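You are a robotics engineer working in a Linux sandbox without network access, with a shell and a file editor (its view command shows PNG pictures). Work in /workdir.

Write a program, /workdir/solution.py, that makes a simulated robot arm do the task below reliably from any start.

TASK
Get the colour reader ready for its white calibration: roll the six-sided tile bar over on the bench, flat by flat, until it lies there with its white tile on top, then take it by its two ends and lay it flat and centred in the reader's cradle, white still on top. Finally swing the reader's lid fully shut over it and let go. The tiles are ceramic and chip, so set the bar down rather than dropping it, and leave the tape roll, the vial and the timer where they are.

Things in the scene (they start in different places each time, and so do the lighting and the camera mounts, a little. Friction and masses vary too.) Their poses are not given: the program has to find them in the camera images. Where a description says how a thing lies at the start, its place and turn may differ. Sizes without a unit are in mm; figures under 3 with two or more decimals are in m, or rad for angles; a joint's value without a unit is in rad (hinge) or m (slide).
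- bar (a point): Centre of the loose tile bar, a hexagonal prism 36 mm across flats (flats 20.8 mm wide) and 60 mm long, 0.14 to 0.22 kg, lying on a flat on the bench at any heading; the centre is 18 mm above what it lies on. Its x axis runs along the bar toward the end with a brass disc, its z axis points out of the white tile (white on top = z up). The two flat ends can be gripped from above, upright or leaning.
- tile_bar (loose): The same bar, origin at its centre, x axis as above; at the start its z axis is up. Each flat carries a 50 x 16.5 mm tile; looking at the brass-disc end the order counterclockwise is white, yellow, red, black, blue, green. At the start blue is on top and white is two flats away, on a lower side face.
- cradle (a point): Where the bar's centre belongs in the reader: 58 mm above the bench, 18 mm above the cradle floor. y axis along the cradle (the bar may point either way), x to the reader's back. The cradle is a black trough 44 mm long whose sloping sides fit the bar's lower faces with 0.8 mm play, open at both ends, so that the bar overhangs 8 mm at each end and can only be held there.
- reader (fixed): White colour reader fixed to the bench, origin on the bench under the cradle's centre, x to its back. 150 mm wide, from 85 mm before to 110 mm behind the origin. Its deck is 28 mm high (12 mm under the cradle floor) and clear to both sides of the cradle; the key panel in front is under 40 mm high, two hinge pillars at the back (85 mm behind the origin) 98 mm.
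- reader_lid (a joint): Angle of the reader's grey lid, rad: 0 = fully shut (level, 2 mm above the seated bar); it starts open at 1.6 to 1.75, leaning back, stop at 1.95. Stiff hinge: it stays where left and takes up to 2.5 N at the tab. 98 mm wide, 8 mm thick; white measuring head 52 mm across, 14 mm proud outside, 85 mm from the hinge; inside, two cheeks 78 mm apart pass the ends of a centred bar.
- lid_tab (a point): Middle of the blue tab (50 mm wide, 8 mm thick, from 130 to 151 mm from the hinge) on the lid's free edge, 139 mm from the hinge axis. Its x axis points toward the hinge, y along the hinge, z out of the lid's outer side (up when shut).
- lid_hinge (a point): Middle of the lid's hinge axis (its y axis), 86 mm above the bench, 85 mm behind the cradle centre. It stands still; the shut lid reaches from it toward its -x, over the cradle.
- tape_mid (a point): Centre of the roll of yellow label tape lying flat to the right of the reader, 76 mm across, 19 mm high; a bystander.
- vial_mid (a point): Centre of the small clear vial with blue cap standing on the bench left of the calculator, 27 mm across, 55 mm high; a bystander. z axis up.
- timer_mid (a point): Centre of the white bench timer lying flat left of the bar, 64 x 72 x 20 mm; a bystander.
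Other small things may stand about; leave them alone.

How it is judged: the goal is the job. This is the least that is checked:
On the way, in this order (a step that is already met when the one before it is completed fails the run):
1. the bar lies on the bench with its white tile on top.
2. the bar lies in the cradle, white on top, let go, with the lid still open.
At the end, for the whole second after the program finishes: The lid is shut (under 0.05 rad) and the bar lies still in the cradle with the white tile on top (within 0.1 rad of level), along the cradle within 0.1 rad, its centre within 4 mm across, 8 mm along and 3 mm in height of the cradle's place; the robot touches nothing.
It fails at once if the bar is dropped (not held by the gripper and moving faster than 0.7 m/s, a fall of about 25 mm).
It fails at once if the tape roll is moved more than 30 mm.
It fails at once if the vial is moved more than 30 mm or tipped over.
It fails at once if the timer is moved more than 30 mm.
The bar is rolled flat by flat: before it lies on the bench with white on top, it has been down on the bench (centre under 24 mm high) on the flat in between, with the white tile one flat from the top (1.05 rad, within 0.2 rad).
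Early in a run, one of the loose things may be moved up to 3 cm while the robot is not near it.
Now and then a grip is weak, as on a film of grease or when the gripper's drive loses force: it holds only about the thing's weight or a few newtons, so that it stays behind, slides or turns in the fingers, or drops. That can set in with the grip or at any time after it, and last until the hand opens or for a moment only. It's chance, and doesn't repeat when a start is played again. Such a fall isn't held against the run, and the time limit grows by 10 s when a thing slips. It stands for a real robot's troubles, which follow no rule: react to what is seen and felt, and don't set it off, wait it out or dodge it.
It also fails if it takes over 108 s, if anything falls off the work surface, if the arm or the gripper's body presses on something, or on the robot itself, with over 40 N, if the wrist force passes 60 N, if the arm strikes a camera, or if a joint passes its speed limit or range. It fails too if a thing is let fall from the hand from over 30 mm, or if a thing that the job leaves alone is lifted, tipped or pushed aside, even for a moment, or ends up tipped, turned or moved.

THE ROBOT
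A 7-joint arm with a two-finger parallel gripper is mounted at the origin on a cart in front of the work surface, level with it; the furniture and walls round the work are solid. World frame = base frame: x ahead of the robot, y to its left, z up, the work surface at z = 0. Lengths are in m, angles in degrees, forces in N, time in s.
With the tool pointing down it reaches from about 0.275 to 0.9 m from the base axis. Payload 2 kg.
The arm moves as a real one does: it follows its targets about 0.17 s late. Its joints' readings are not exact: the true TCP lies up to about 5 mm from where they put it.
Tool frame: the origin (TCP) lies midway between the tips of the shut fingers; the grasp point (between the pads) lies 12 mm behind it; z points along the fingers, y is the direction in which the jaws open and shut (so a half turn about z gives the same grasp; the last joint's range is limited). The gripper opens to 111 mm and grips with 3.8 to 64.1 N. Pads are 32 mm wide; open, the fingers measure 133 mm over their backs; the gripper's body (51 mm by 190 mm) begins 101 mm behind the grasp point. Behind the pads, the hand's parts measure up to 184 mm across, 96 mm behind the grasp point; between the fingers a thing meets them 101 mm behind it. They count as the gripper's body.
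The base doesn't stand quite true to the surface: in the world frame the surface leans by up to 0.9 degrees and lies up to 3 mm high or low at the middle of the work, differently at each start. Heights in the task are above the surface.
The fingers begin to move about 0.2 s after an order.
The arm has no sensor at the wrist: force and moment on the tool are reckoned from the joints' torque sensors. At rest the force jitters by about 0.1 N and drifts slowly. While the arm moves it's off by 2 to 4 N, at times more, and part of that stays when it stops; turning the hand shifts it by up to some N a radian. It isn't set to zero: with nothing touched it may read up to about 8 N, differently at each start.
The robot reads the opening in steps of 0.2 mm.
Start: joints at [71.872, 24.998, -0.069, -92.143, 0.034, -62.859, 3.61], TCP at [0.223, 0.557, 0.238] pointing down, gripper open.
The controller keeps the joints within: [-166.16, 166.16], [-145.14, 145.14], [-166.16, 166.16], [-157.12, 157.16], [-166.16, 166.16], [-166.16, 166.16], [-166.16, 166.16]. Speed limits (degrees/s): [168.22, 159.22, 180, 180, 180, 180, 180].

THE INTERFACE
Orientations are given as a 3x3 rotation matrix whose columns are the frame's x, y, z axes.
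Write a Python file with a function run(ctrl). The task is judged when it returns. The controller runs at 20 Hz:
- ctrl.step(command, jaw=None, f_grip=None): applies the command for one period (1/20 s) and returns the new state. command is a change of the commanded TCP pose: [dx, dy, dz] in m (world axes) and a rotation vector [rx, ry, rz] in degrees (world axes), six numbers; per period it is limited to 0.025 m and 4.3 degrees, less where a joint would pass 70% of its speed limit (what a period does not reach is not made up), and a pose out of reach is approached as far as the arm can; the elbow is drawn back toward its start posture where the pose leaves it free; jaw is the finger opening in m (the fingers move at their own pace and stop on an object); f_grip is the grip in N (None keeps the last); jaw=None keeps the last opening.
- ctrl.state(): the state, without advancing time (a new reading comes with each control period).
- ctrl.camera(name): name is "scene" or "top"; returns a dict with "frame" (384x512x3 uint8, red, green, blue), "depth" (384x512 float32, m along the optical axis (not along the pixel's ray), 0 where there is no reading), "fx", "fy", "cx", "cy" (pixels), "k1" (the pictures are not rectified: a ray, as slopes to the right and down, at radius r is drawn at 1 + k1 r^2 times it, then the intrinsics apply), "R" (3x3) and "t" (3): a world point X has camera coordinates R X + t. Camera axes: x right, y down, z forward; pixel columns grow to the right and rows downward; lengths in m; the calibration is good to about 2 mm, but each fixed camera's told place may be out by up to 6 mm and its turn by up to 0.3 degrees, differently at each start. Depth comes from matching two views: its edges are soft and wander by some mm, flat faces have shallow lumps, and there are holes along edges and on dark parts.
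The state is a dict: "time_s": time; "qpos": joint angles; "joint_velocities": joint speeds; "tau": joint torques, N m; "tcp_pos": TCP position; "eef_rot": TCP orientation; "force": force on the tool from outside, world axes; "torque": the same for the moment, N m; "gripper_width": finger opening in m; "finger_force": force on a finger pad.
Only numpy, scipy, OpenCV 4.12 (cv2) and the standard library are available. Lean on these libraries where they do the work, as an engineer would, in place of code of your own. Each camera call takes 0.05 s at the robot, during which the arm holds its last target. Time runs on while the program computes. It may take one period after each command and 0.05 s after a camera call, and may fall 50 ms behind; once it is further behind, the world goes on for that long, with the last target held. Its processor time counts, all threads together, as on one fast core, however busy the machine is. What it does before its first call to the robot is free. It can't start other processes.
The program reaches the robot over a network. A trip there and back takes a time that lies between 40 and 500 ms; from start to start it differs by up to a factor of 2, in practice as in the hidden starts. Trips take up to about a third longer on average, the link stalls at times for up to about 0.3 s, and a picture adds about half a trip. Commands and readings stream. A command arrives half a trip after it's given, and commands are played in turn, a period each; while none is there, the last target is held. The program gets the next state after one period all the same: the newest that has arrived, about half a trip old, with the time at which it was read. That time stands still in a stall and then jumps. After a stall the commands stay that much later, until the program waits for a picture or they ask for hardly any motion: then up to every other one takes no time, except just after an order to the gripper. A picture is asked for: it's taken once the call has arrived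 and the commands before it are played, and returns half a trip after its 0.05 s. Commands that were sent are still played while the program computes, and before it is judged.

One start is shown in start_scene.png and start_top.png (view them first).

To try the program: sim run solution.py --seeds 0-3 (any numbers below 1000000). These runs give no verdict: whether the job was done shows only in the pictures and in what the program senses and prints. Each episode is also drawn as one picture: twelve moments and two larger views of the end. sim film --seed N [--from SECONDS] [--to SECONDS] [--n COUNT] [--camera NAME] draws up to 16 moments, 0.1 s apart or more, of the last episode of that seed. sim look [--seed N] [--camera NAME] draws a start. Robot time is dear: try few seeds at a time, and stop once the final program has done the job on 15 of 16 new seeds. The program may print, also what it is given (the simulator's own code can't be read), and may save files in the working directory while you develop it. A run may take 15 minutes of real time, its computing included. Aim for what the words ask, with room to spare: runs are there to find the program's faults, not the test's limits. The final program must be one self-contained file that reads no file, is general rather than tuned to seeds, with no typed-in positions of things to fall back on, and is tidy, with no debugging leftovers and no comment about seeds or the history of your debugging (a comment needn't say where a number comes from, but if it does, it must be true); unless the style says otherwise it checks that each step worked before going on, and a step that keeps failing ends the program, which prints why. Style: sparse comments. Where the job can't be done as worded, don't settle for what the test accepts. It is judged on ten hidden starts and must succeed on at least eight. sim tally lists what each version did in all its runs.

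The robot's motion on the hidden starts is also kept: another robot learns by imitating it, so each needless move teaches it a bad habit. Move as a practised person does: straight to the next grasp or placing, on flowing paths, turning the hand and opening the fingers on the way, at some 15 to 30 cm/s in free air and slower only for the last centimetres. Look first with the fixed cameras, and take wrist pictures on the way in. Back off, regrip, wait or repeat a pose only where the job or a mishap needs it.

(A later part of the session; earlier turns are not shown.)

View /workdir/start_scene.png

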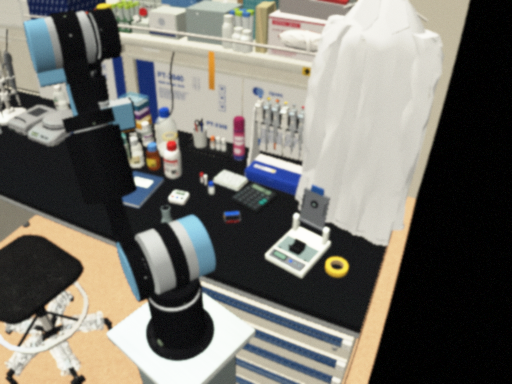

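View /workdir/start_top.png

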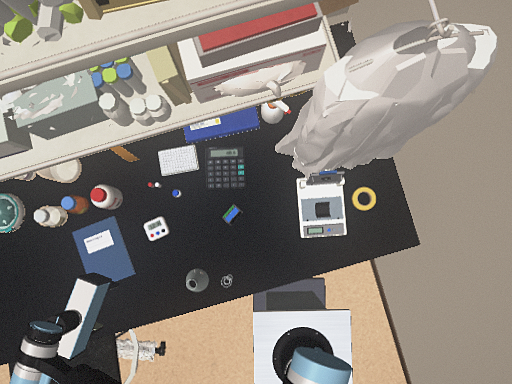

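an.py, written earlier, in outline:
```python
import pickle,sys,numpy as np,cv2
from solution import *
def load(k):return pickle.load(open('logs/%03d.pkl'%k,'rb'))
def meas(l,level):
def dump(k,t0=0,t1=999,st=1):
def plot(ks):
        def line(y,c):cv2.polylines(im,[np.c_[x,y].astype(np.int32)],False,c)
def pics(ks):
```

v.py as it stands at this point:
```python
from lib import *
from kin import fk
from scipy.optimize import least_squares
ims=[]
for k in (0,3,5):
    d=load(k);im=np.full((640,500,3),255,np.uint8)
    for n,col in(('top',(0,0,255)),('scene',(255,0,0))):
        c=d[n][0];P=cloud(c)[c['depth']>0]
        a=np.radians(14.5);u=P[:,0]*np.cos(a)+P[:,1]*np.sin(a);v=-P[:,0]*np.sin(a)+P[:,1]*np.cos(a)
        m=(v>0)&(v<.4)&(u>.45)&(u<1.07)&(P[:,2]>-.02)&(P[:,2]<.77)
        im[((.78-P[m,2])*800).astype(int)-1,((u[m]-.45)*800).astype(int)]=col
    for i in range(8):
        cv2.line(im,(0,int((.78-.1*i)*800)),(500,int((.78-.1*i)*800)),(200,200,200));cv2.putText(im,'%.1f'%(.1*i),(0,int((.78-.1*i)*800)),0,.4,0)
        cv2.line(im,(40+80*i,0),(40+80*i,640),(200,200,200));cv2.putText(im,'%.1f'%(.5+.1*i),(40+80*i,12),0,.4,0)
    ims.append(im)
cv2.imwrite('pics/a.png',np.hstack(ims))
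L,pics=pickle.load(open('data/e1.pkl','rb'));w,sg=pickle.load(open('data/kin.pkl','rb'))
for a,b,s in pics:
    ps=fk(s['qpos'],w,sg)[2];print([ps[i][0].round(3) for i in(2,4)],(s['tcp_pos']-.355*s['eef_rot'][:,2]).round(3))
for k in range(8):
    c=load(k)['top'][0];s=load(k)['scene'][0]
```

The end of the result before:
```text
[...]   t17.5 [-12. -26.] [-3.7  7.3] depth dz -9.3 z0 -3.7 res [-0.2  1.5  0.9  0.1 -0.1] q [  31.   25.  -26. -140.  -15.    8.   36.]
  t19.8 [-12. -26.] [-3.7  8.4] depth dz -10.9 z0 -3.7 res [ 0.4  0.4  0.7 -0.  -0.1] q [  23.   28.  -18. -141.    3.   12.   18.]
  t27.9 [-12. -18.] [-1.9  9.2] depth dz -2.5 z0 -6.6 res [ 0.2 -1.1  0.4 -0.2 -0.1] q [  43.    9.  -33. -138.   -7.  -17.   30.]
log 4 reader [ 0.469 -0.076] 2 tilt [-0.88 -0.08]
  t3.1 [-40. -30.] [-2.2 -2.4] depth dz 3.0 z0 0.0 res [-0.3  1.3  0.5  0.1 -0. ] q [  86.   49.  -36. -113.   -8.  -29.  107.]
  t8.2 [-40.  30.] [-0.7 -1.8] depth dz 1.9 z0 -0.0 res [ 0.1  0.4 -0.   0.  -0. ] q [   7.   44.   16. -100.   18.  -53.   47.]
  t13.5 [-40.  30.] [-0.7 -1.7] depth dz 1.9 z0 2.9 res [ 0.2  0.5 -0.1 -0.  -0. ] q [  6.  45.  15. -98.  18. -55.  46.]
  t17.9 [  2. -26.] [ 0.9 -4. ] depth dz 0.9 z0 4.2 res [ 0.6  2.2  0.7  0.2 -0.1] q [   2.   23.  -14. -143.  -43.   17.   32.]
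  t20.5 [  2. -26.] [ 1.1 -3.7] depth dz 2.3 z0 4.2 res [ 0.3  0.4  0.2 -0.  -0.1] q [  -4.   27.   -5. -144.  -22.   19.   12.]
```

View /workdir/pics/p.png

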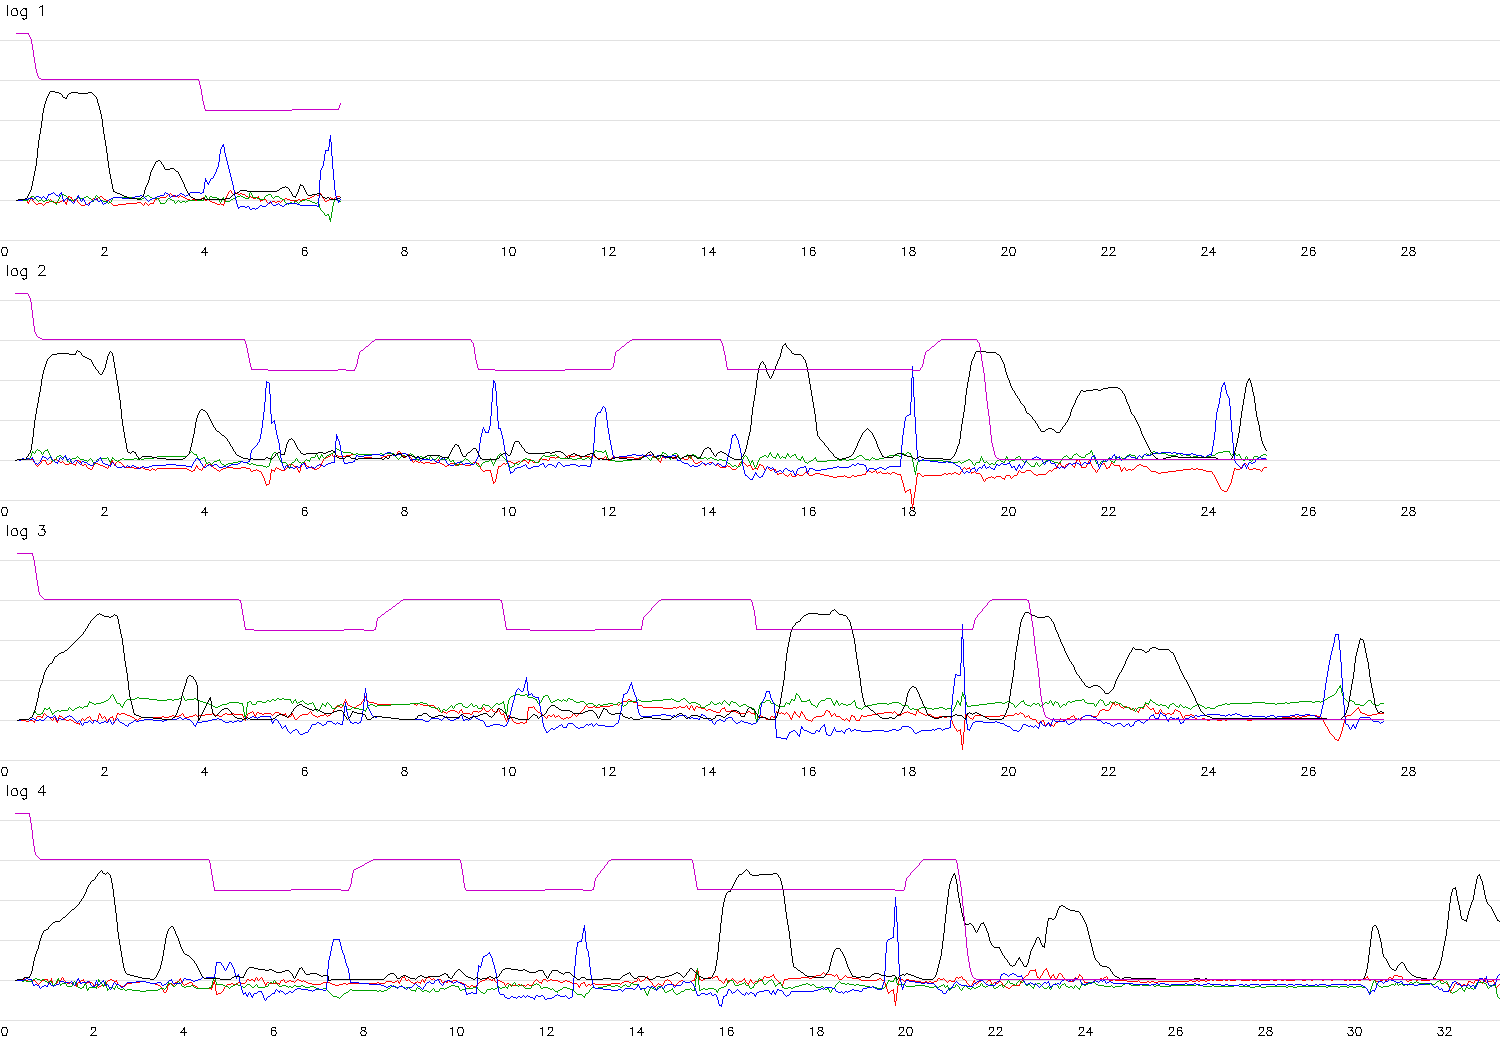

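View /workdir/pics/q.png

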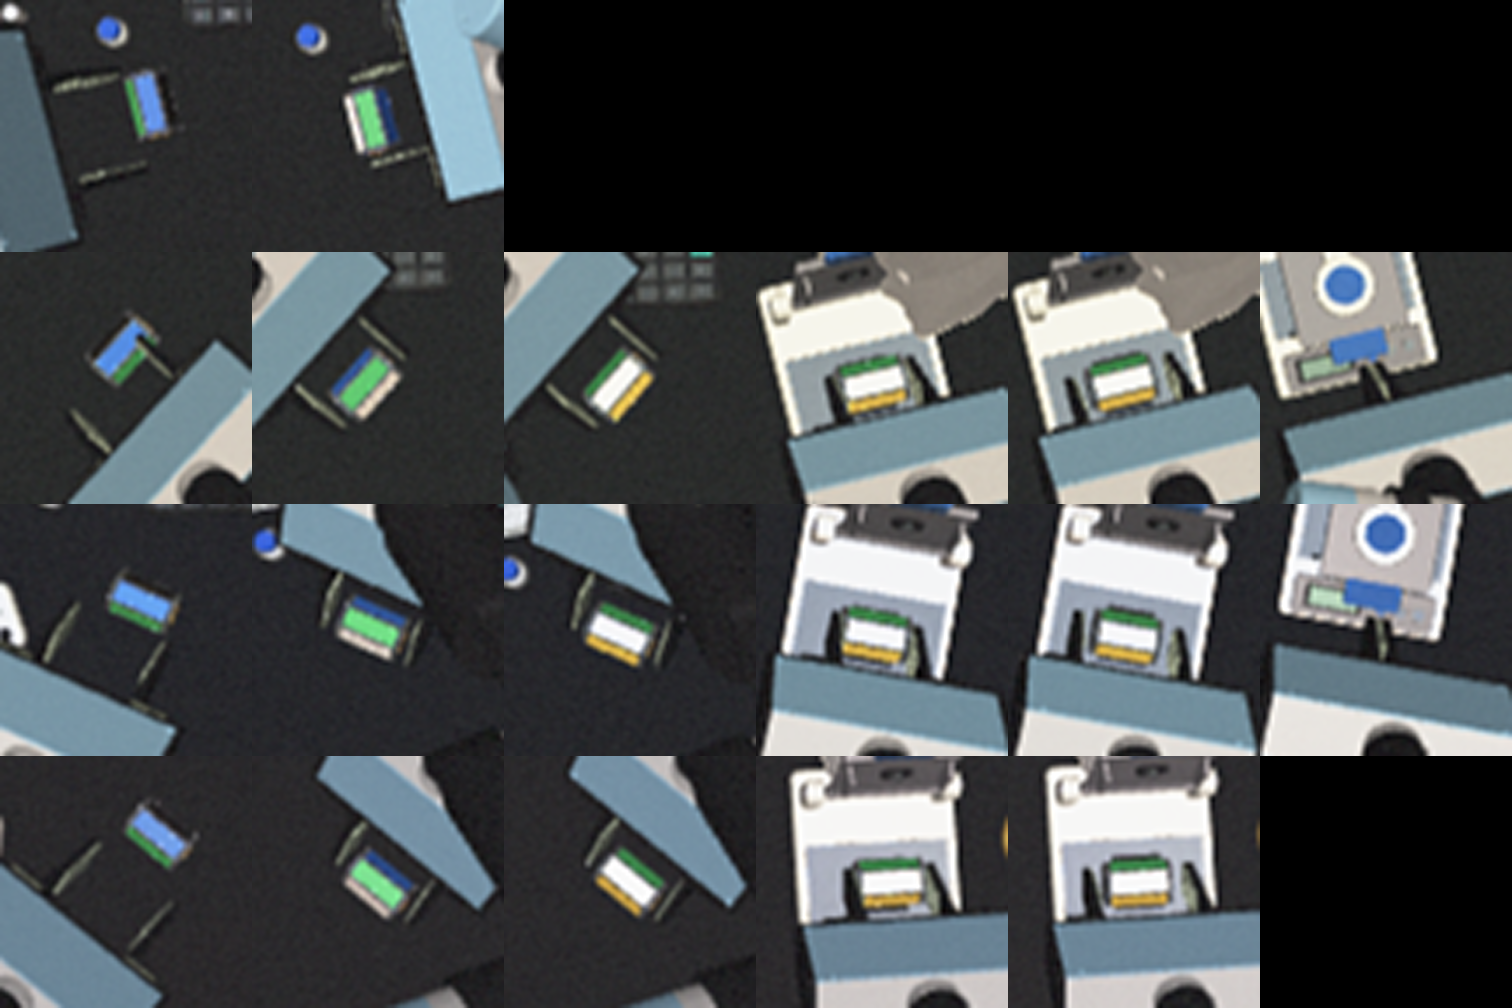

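```bash
cd /workdir; python3 -c "
from an import *
np.set_printoptions(suppress=True,linewidth=200)
for k,a,b in((4,20.4,25),(4,30,34),(2,1,2.8),(2,14.6,16.3)):
  L,P,level=load(k);print()
  for l in L[::2]:
    s=l[5]
    if a<s['time_s']<b:print('%.2f'%s['time_s'],(l[1]*[1e3,1e3,1e3,1/DEG,1/DEG]).round(),(meas(l,level)*[1e3,1e3,1e3,1/DEG,1/DEG]).round(),s['qpos'].round(),s['joint_velocities'].round())
"
cat > v.py <<'E'
from an import *
L,P,level=load(1)
class F:
    def camera(s,n):return P[s.i][0]
    def state(s):return P[s.i][1]
f=F();f.i=0;j=Job(f);ims=[]
for f.i in range(1,len(P)):
    j.arm.state=f.state();j.arm.adopt_reading();j.look()
    h=cv2.applyColorMap(np.clip(j.clutter.tops/.2*255,0,255).astype(np.uint8),cv2.COLORMAP_TURBO);im=P[f.i][0]['frame'][...,::-1].copy();m=j.clutter.tops>0;im[m]=h[m];ims.append(cv2.resize(im[100:330,80:330],None,fx=3,fy=3,interpolation=0))
cv2.imwrite('pics/a.png',np.hstack(ims))
E
python3 v.py
```

View /workdir/pics/a.png

```text

20.61 [469. -75.  59.   2. -26.] [470. -75.  58.   2. -26.] [  -4.   27.   -5. -144.  -21.   19.   12.] [-0. -0.  0. -0.  1. -0. -1.]
20.71 [469. -75.  68.   2. -26.] [469. -75.  58.   2. -26.] [  -4.   27.   -5. -144.  -21.   19.   12.] [-0. -0.  0.  0.  1. -0. -1.]
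20.81 [469. -75.  86.   2. -26.] [469. -75.  58.   2. -26.] [  -5.   27.   -4. -144.  -21.   19.   11.] [-2. -2.  3. -0.  1. -4. -1.]
20.91 [469. -75. 111.   2. -26.] [468. -74.  60.   2. -26.] [  -5.   26.   -4. -144.  -21.   18.   11.] [ -7. -11.   9.  -0.  -1. -15.   3.]
21.01 [470. -75. 138.   2. -27.] [467. -74.  69.   2. -25.] [  -6.   24.   -2. -144.  -22.   16.   12.] [-17. -28.  20.  -0. -13. -30.  13.]
21.11 [473. -75. 165.   2. -28.] [468. -72.  87.   3. -26.] [  -9.   21.    1. -144.  -24.   12.   14.] [-36. -44.  41.  -3. -26. -39.  26.]
21.21 [478. -75. 191.   2. -29.] [470. -69. 111.   3. -26.] [ -14.   16.    6. -145.  -27.    8.   18.] [-71. -52.  79. -11. -42. -36.  43.]
21.31 [488. -75. 216.   2. -30.] [473. -66. 136.   3. -27.] [ -23.   11.   16. -146.  -32.    5.   23.] [-102.  -46.  111.  -18.  -53.  -21.   59.]
21.41 [503. -75. 238.   2. -30.] [477. -66. 155.   3. -28.] [ -34.    7.   28. -148.  -38.    4.   30.] [-115.  -34.  121.  -19.  -71.   -6.   82.]
21.51 [522. -74. 254.   2. -30.] [482. -68. 168.   2. -29.] [ -45.    4.   40. -150.  -47.    4.   39.] [-111.  -26.  111.  -15.  -98.    4.  106.]
21.61 [542. -73. 264.   2. -30.] [489. -72. 180.   2. -30.] [ -55.    2.   49. -151.  -58.    5.   51.] [ -91.  -21.   84.   -6. -114.   11.  117.]
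21.71 [560. -72. 268.   2. -30.] [497. -74. 190.   2. -30.] [ -63.   -0.   57. -151.  -70.    6.   63.] [ -74.  -15.   66.    2. -121.   11.  122.]
21.81 [577. -71. 270.   2. -30.] [507. -73. 198.   2. -30.] [ -70.   -1.   63. -151.  -82.    7.   75.] [ -69.   -7.   68.   11. -121.    5.  124.]
21.91 [591. -71. 269.   2. -30.] [520. -70. 203.   2. -30.] [ -78.   -2.   71. -149.  -94.    7.   87.] [ -81.   -0.   94.   14. -107.   -1.  116.]
22.01 [603. -70. 265.   2. -30.] [532. -68. 206.   3. -30.] [ -87.   -2.   82. -148. -102.    6.   97.] [-95.  -1. 116.   9. -56.  -7.  75.]
22.10 [611. -70. 259.   2. -30.] [540. -69. 208.   3. -30.] [ -96.   -2.   93. -148. -105.    6.  102.] [-97.  -7. 122.   6.  -4.  -8.  30.]
22.21 [615. -70. 252.   2. -30.] [548. -71. 209.   3. -30.] [-106.   -3.  106. -147. -102.    5.  102.] [-94. -12. 125.   6.  54. -12. -22.]
22.31 [616. -70. 244.   2. -30.] [556. -72. 208.   2. -30.] [-115.   -4.  119. -146.  -95.    3.   99.] [-90. -10. 126.   8.  70. -16. -34.]
22.41 [615. -70. 236.   2. -30.] [561. -71. 206.   3. -30.] [-124.   -5.  131. -145.  -90.    1.   96.] [-97.  -8. 126.  11.  34. -17. -14.]
22.51 [614. -70. 228.   2. -30.] [564. -72. 203.   3. -30.] [-135.   -6.  144. -144.  -89.   -0.   96.] [-106.   -9.  126.   14.   -4.  -16.   19.]
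22.61 [610. -70. 225.   2. -30.] [564. -73. 200.   3. -30.] [-145.   -7.  156. -143.  -92.   -1.  101.] [-94. -12.  96.  13. -66.  -6.  65.]
22.71 [601. -70. 227.   2. -30.] [564. -76. 196.   2. -30.] [-152.   -8.  162. -141. -101.   -2.  109.] [ -53.  -11.   39.   11. -102.    1.   93.]
22.81 [591. -71. 229.   2. -30.] [564. -79. 193.   2. -30.] [-156.   -9.  164. -141. -110.   -1.  117.] [-15.  -3.   6.   3. -66.   3.  60.]
22.90 [579. -71. 231.   2. -30.] [561. -79. 192.   2. -30.] [-156.   -9.  164. -141. -114.   -1.  121.] [ 12.   6. -13.  -6. -28.   2.  26.]
23.01 [564. -72. 231.   2. -30.] [553. -78. 194.   2. -30.] [-153.   -8.  161. -142. -116.   -1.  122.] [ 32.  14. -32. -15.  -7.   0.   5.]
23.11 [546. -73. 230.   2. -30.] [543. -78. 196.   2. -30.] [-149.   -6.  157. -144. -116.   -1.  122.] [ 61.  21. -63. -22.  19.  -2. -27.]
23.21 [529. -73. 227.   2. -29.] [535. -80. 200.   2. -31.] [-141.   -4.  150. -146. -110.   -2.  116.] [ 77.  27. -64. -24.  80. -18. -72.]
23.31 [512. -74. 221.   2. -27.] [526. -75. 203.   2. -31.] [-136.   -1.  147. -149. -102.   -4.  109.] [ 34.  28.  -1. -22.  75. -23. -60.]
23.40 [496. -75. 213.   2. -25.] [513. -70. 202.   3. -31.] [-135.    2.  148. -150.  -95.   -6.  104.] [ -8.  22.  40. -17.  85. -21. -65.]
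23.51 [482. -75. 203.   2. -23.] [497. -70. 199.   3. -30.] [-137.    3.  154. -152.  -84.   -8.   96.] [-27.  11.  58.  -9. 104. -18. -76.]
23.61 [468. -76. 191.   2. -21.] [481. -75. 193.   3. -29.] [-139.    4.  159. -153.  -74.  -10.   89.] [-12.   7.  35.  -8.  95. -15. -70.]
23.71 [456. -77. 178.   2. -20.] [465. -78. 185.   2. -27.] [-139.    5.  161. -153.  -66.  -11.   82.] [  2.   4.  15.  -9.  70.  -9. -52.]
23.81 [446. -77. 163.   2. -18.] [450. -78. 175.   2. -25.] [-139.    5.  162. -154.  -60.  -12.   78.] [  4.  -3.   6.  -8.  43.   0. -31.]
23.91 [438. -77. 148.   2. -16.] [437. -78. 164.   2. -23.] [-139.    4.  163. -155.  -57.  -11.   76.] [ -1. -14.   3.  -8.  17.  11. -10.]
24.01 [433. -78. 135.   2. -14.] [426. -77. 151.   3. -21.] [-139.    2.  163. -156.  -57.  -10.   76.] [-10. -26.   4.  -6. -16.  21.  17.]
24.11 [430. -78. 123.   2. -13.] [417. -77. 137.   3. -19.] [-141.   -1.  163. -156.  -61.   -7.   80.] [-23. -34.   4.  -3. -72.  26.  59.]
24.21 [428. -78. 114.   2. -12.] [411. -79. 125.   3. -18.] [-144.   -4.  164. -156.  -70.   -5.   87.] [ -32.  -30.    6.    2. -104.   21.   84.]
24.31 [427. -78. 107.   2. -11.] [406. -80. 115.   3. -17.] [-147.   -7.  165. -156.  -82.   -3.   97.] [ -34.  -21.    7.    7. -117.   16.   96.]
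24.41 [426. -78. 103.   2. -11.] [405. -80. 110.   2. -16.] [-150.   -9.  165. -155.  -94.   -2.  107.] [ -31.  -16.    5.   10. -122.   12.  101.]
24.51 [426. -78. 101.   2. -11.] [405. -79. 106.   2. -16.] [-153.  -10.  166. -154. -106.   -0.  117.] [ -25.  -12.    3.   12. -114.   11.   93.]
24.60 [426. -78. 101.   2. -11.] [404. -79. 103.   2. -15.] [-155.  -11.  166. -153. -115.    0.  124.] [-16.  -9.   2.   9. -71.   7.  60.]
24.71 [426. -78. 100.   2. -11.] [404. -79. 100.   2. -15.] [-156.  -12.  166. -152. -122.    1.  130.] [-10.  -6.   0.   8. -65.   7.  53.]
24.81 [426. -78. 100.   2. -11.] [403. -79.  98.   2. -15.] [-157.  -12.  166. -152. -127.    2.  134.] [ -6.  -3.  -0.   5. -41.   4.  36.]
24.91 [426. -78.  99.   2. -11.] [403. -79.  98.   2. -15.] [-158.  -13.  166. -151. -130.    2.  137.] [ -3.  -1.   0.   3. -22.   2.  19.]

30.01 [426. -78.  95.   2. -11.] [405. -77.  97.   2. -15.] [-158.  -13.  166. -151. -134.    2.  141.] [-0.  0. -0. -0.  0. -0.  0.]
30.11 [426. -78.  95.   2. -11.] [405. -77.  97.   2. -15.] [-158.  -13.  166. -151. -134.    2.  141.] [-0. -0. -0.  0.  0.  0.  0.]
30.21 [426. -78.  99.   2. -11.] [405. -77.  97.   2. -15.] [-158.  -13.  166. -151. -134.    2.  141.] [-0. -0. -0. -0. -0.  0.  0.]
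30.31 [424. -78. 111.   2. -14.] [405. -77.  97.   2. -15.] [-158.  -13.  166. -151. -134.    2.  141.] [ 0.  0.  0. -0. -0. -0. -0.]
30.41 [415. -78. 130.   2. -17.] [405. -77.  98.   2. -15.] [-158.  -13.  166. -151. -134.    2.  141.] [ 2.  5. -0. -3. -1. -3.  1.]
30.51 [399. -79. 143.   2. -18.] [404. -74. 102.   3. -16.] [-157.  -12.  166. -151. -135.    1.  141.] [ 14.  21.  -0. -13.  -2. -10.   4.]
30.61 [388. -80. 149.   2. -18.] [399. -68. 113.   4. -17.] [-154.   -9.  164. -153. -136.    1.  142.] [ 53.  36. -54. -20. -24.  -6.  16.]
30.71 [384. -80. 150.   2. -18.] [397. -72. 125.   4. -19.] [-147.   -5.  156. -155. -140.    0.  145.] [  81.   32. -105.  -14.  -71.    1.   47.]
30.81 [384. -80. 150.   2. -18.] [395. -72. 132.   4. -21.] [-139.   -3.  145. -156. -149.    1.  152.] [  66.   20.  -87.   -3. -102.   10.   77.]
30.91 [384. -80. 150.   2. -18.] [392. -69. 134.   5. -21.] [-134.   -1.  139. -156. -158.    2.  159.] [ 30.  10. -39.   0. -69.   7.  54.]
31.01 [384. -80. 150.   2. -18.] [389. -68. 134.   5. -21.] [-133.   -0.  137. -156. -163.    2.  163.] [  7.   3. -11.   0. -29.   3.  24.]
31.11 [384. -80. 150.   2. -18.] [387. -70. 133.   5. -21.] [-133.   -0.  136. -156. -165.    2.  164.] [  0.   0.  -6.   0. -11.   1.   9.]
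31.21 [384. -80. 150.   2. -18.] [387. -74. 133.   4. -21.] [-133.   -0.  135. -156. -166.    3.  165.] [-0. -0. -8.  0. -4.  0.  3.]
31.31 [384. -80. 150.   2. -18.] [386. -78. 133.   3. -21.] [-133.   -0.  135. -156. -166.    3.  165.] [-0.  0. -5.  0. -1.  0.  1.]
31.41 [384. -80. 150.   2. -18.] [386. -80. 133.   3. -21.] [-133.   -0.  135. -156. -166.    3.  165.] [ 0.  0. -2.  0. -1.  0.  0.]
31.51 [384. -80. 150.   2. -18.] [386. -81. 133.   3. -21.] [-133.   -0.  134. -156. -166.    3.  165.] [-0.  0. -1.  0. -0.  0.  0.]
31.61 [384. -80. 150.   2. -18.] [386. -81. 133.   3. -21.] [-133.   -0.  134. -156. -166.    3.  165.] [-0. -0. -1. -0. -0.  0.  0.]
31.71 [386. -81. 134.   3. -21.] [386. -82. 133.   3. -21.] [-133.   -0.  134. -156. -166.    3.  165.] [ 0. -0. -0.  0. -0.  0.  0.]
31.81 [385. -81. 143.   3. -21.] [386. -82. 133.   3. -21.] [-133.   -0.  134. -156. -166.    3.  165.] [ 0. -0. -0.  0. -0.  0. -1.]
31.91 [383. -81. 161.   3. -20.] [386. -82. 133.   3. -21.] [-133.   -0.  134. -156. -166.    3.  165.] [-6.  0.  6.  1.  0.  2. -0.]
32.01 [391. -81. 185.   3. -21.] [387. -81. 134.   3. -21.] [-135.   -0.  136. -155. -166.    3.  165.] [-35.  -1.  41.   8.   0.   8.   3.]
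32.11 [414. -79. 198.   3. -24.] [389. -82. 138.   3. -21.] [-140.   -1.  143. -154. -166.    4.  166.] [-81.  -2.  86.  19.  -0.  18.   2.]
32.21 [440. -78. 204.   3. -26.] [393. -86. 146.   4. -21.] [-150.   -1.  153. -151. -166.    6.  166.] [-102.   -0.   99.   26.   -0.   20.    0.]
32.31 [466. -76. 209.   3. -28.] [405. -92. 158.   3. -22.] [-158.   -1.  160. -149. -166.    8.  165.] [-56.  -0.  48.  19.  21.  -1. -22.]
32.41 [491. -75. 218.   2. -30.] [424. -95. 169.   3. -24.] [-161.   -1.  163. -148. -161.    7.  160.] [-12.  -4.  14.   5.  75. -18. -69.]
32.51 [513. -74. 235.   2. -31.] [442. -92. 176.   3. -26.] [-162.   -1.  164. -148. -151.    5.  152.] [ 10.  -5.   2.  -2.  99. -19. -90.]
32.61 [532. -73. 253.   2. -30.] [456. -89. 180.   3. -27.] [-159.   -2.  162. -148. -143.    3.  144.] [ 34.   0. -30.   1.  50.  -7. -43.]
32.71 [553. -72. 267.   2. -30.] [470. -87. 186.   3. -28.] [-155.   -1.  158. -147. -143.    4.  145.] [ 39.   2. -47.  17. -48.  13.  40.]
32.81 [575. -72. 273.   2. -30.] [486. -82. 197.   4. -28.] [-152.   -1.  154. -145. -151.    6.  151.] [ 24.   3. -33.  33. -87.  34.  76.]
32.91 [594. -71. 275.   2. -30.] [505. -79. 212.   4. -28.] [-150.   -1.  152. -141. -158.   10.  157.] [ 11.  -1. -17.  38. -50.  34.  45.]
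33.01 [611. -70. 274.   2. -30.] [527. -80. 225.   4. -29.] [-149.   -2.  150. -138. -161.   12.  160.] [ 18. -10. -28.  29.  -0.  22.  -0.]
33.11 [626. -69. 270.   2. -30.] [546. -81. 232.   4. -28.] [-147.   -3.  147. -135. -159.   14.  158.] [ 21. -17. -29.  19.  35.  11. -34.]
33.21 [637. -69. 264.   2. -30.] [565. -80. 233.   4. -28.] [-145.   -5.  144. -134. -154.   15.  153.] [ 14. -22. -20.  13.  55.   4. -51.]
33.31 [644. -68. 256.   2. -30.] [581. -79. 232.   4. -28.] [-144.   -7.  143. -132. -148.   15.  148.] [  6. -23.  -9.   8.  65.  -2. -60.]
33.41 [647. -68. 247.   2. -30.] [595. -78. 228.   4. -28.] [-144.   -9.  142. -132. -141.   15.  141.] [ -0. -22.  -1.   4.  71.  -5. -64.]

1.10 [312. 414. 198.  54. -19.] [273. 477. 218.  59. -12.] [  70.   16.   -7. -110.    2.  -42.    3.] [ -7. -17. -16. -42.   4.  53.  -5.]
1.20 [326. 392. 190.  52. -22.] [287. 455. 212.  57. -15.] [  69.   15.   -8. -114.    3.  -36.    2.] [ -9. -14. -15. -39.   5.  52.  -9.]
1.30 [339. 370. 182.  51. -24.] [300. 433. 205.  56. -17.] [  68.   14.  -10. -118.    3.  -31.    1.] [-14. -11. -12. -36.   9.  50. -15.]
1.40 [353. 349. 172.  49. -25.] [314. 412. 197.  54. -20.] [  66.   13.  -10. -122.    5.  -26.   -1.] [-20.  -8.  -7. -33.  14.  48. -24.]
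1.50 [366. 328. 162.  48. -27.] [327. 390. 189.  52. -22.] [  64.   12.  -11. -125.    6.  -22.   -4.] [-31.  -5.   2. -30.  23.  46. -37.]
1.60 [379. 307. 150.  47. -28.] [341. 369. 180.  51. -24.] [  60.   12.  -10. -128.    9.  -17.   -9.] [-49.  -4.  18. -28.  35.  42. -53.]
1.70 [392. 287. 137.  47. -29.] [353. 348. 170.  50. -26.] [  54.   11.   -7. -131.   14.  -13.  -15.] [-74.  -3.  43. -27.  49.  38. -71.]
1.80 [404. 268. 123.  46. -30.] [365. 329. 159.  49. -27.] [  45.   11.   -1. -133.   19.  -10.  -23.] [-101.   -4.   72.  -26.   57.   33.  -81.]
1.90 [415. 250. 106.  46. -30.] [377. 311. 149.  48. -28.] [  34.   11.    7. -136.   25.   -7.  -31.] [-114.   -2.   90.  -24.   55.   28.  -77.]
2.00 [425. 235.  88.  46. -30.] [388. 295. 139.  47. -29.] [  22.   11.   17. -138.   30.   -4.  -38.] [-117.    2.  101.  -23.   43.   27.  -63.]
2.10 [431. 225.  74.  46. -30.] [400. 279. 128.  47. -29.] [  11.   11.   27. -140.   33.   -1.  -43.] [-113.   12.  101.  -22.   18.   32.  -40.]
2.20 [433. 221.  67.  46. -30.] [412. 261. 113.  46. -30.] [   1.   13.   36. -142.   33.    2.  -46.] [-81.  25.  67. -17.  -4.  33. -18.]
2.30 [434. 221.  66.  46. -30.] [420. 244.  97.  46. -29.] [  -5.   16.   40. -144.   32.    5.  -47.] [-42.  28.  29. -10. -14.  27.  -6.]
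2.40 [434. 221.  66.  46. -30.] [424. 235.  83.  45. -29.] [  -8.   18.   42. -144.   31.    8.  -47.] [-15.  18.  10.  -5. -12.  16.  -0.]
2.50 [434. 221.  66.  46. -30.] [425. 233.  77.  46. -29.] [  -9.   19.   43. -145.   30.    9.  -47.] [-1.  6.  2. -2. -9.  7.  3.]
2.60 [434. 221.  66.  46. -30.] [425. 234.  76.  46. -29.] [  -9.   20.   43. -145.   29.    9.  -47.] [ 3.  0.  0. -1. -7.  3.  4.]
2.70 [434. 221.  66.  46. -30.] [425. 236.  76.  46. -30.] [  -8.   20.   43. -145.   29.    9.  -46.] [ 2. -0. -0. -0. -6.  1.  5.]

14.70 [478. 273.  22.  47. -26.] [479. 273.  19.  48. -26.] [   9.   31.   22. -133.    9.    7.  -31.] [-0.  0. -0. -0. -1.  0.  1.]
14.80 [478. 272.  35.  45. -26.] [479. 273.  19.  48. -26.] [   9.   31.   22. -133.    9.    7.  -31.] [ 1. -0. -0. -0. -0.  0.  2.]
14.90 [478. 271.  58.  40. -26.] [477. 274.  19.  48. -26.] [  10.   31.   21. -133.    9.    7.  -31.] [ 5. -3. -5.  0.  6. -6.  6.]
15.00 [480. 263.  82.  33. -26.] [475. 271.  24.  46. -26.] [  11.   30.   20. -133.   10.    6.  -30.] [ 20. -14. -19.   3.  18. -12.  14.]
15.10 [483. 243.  98.  26. -26.] [476. 268.  38.  43. -25.] [  14.   29.   17. -133.   13.    4.  -28.] [ 48. -23. -48.  11.  32. -22.  25.]
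15.20 [487. 218. 105.  22. -26.] [478. 263.  59.  37. -25.] [  20.   26.   10. -131.   16.    2.  -25.] [ 77. -22. -83.  17.  36. -27.  37.]
15.30 [491. 192. 108.  18. -26.] [481. 254.  82.  31. -26.] [  28.   24.    2. -130.   19.   -1.  -21.] [ 72. -12. -83.  14.  25. -21.  36.]
15.40 [495. 166. 109.  16. -26.] [483. 239.  96.  27. -26.] [  34.   24.   -5. -129.   21.   -2.  -18.] [ 35.  -5. -51.   5.  12. -13.  25.]
15.50 [499. 140. 109.  15. -26.] [485. 218. 103.  23. -26.] [  35.   23.   -9. -128.   22.   -3.  -16.] [ -2.  -4. -21.  -1.   4.  -5.  12.]
15.60 [504. 115. 108.  13. -26.] [490. 194. 107.  19. -26.] [  34.   23.  -10. -129.   22.   -3.  -15.] [-29.  -5.   0.  -5.  -0.  -1.   1.]
15.70 [508.  89. 106.  13. -26.] [495. 166. 108.  17. -26.] [  30.   22.   -9. -129.   22.   -3.  -16.] [-45.  -7.  14.  -7.  -5.  -0.  -7.]
15.80 [512.  63. 103.  13. -26.] [499. 138. 107.  15. -26.] [  25.   22.   -7. -130.   21.   -3.  -17.] [-57.  -7.  27.  -8.  -7.   3. -14.]
15.90 [516.  41.  99.  13. -26.] [504. 112. 106.  14. -26.] [  18.   21.   -4. -131.   20.   -3.  -19.] [-68.  -6.  37.  -8.  -9.   3. -19.]
16.00 [518.  29.  96.  13. -26.] [508.  86. 104.  13. -26.] [  11.   20.    0. -132.   19.   -3.  -21.] [-75.  -5.  45.  -8. -10.   3. -22.]
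16.10 [518.  25.  94.  13. -26.] [512.  61. 102.  13. -26.] [   4.   20.    5. -133.   19.   -2.  -23.] [-70.  -1.  42.  -6.  -9.   4. -20.]
16.20 [518.  25.  94.  13. -26.] [515.  40.  99.  12. -26.] [  -2.   20.    8. -133.   18.   -2.  -25.] [-48.   1.  29.  -4.  -7.   3. -14.]
```

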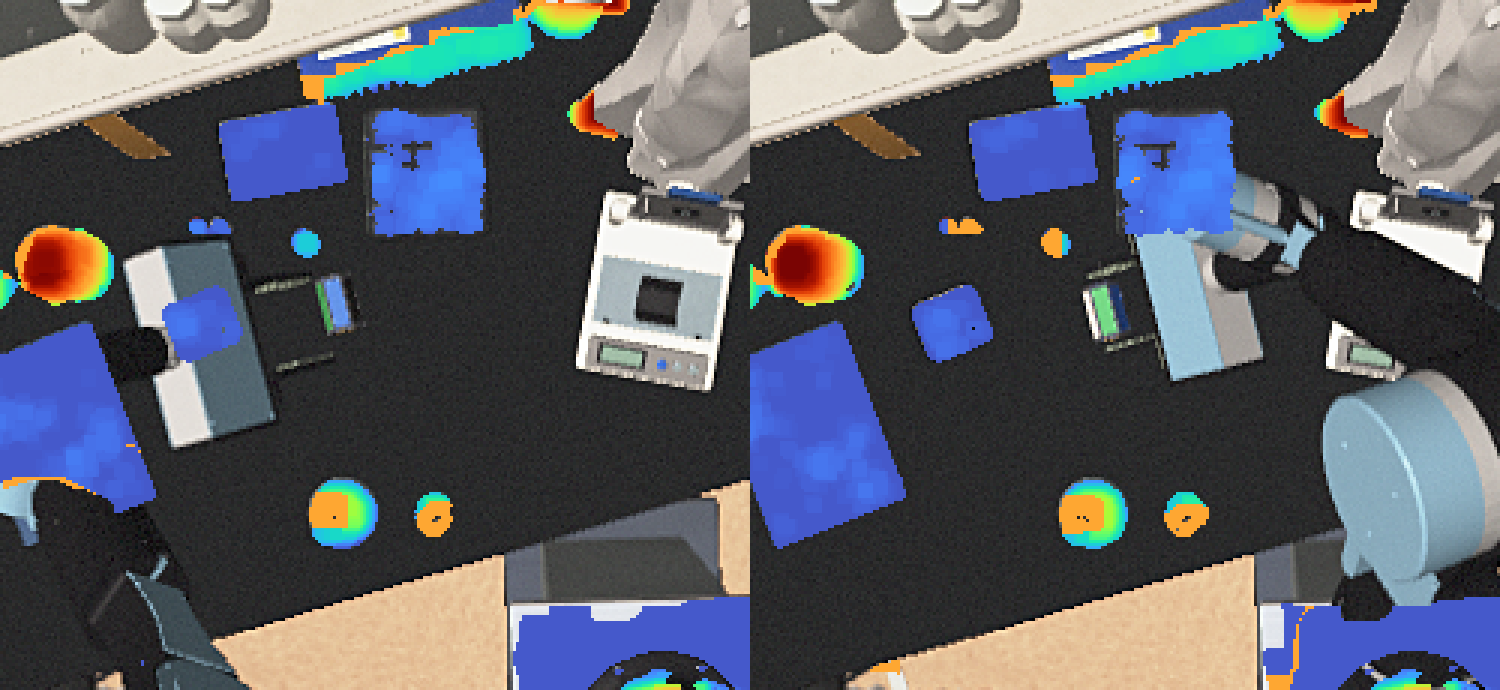

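```bash
cd /workdir; cat > ik.py <<'E'
from an import *
from scipy.signal import lfilter
AXES=np.array([[0,0,1],[0,1,0],[0,0,1],[0,-1,0],[0,0,1],[0,-1,0],[0,0,1]],float)
LINKS=np.array([[0,0,.3076],[0,.09,.5282],[0,0,0],[0,-.078,.4222],[0,0,0],[0,-.05,.3552],[0,0,0]])
VMAX=np.array([168.22,159.22,180,180,180,180,180])*DEG
LIM=np.array([166.16,145.14,166.16,157.12,166.16,166.16,166.16])*DEG
def fk(q):
    R=np.eye(3);p=np.zeros(3);ax=[];ps=[]
    for r,a,l in zip(Rotation.from_rotvec(AXES*q[:,None]).as_matrix(),AXES,LINKS):
        ax.append(R@a);ps.append(p);R=R@r;p=p+R@l
    ax=np.array(ax);return p,R*[-1,-1,1],np.vstack([np.cross(ax,p-np.array(ps)).T,ax.T])
if __name__=='__main__':
    w,sg=pickle.load(open('data/kin.pkl','rb'))
    L,P,level=load(0)
    for l in L[::100]:print((fk(l[5]['qpos']*DEG)[0]-l[5]['tcp_pos']).round(4),np.abs(fk(l[5]['qpos']*DEG)[1]-l[5]['eef_rot']).max())
E
python3 ik.py; python3 -c "
import pickle;print(pickle.load(open('data/kin.pkl','rb'))[0].round(5))"
```

```text
[-0.0001  0.      0.0001] 1.1102230246251565e-16
[-0.      0.0001  0.0001] 1.6653345369377348e-16
[-0.0001  0.      0.0001] 2.220446049250313e-16
[-0.      0.0001  0.0001] 1.6653345369377348e-16
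[-0.      0.0001  0.0001] 3.0531133177191805e-16
[[ 0.       0.045    0.30758]
 [-0.       0.045    0.26409]
 [ 0.      -0.03902  0.26409]
 [-0.      -0.03902  0.2111 ]
 [ 0.      -0.02502  0.21111]
 [-0.      -0.02502  0.17762]
 [-0.       0.       0.17762]]
```

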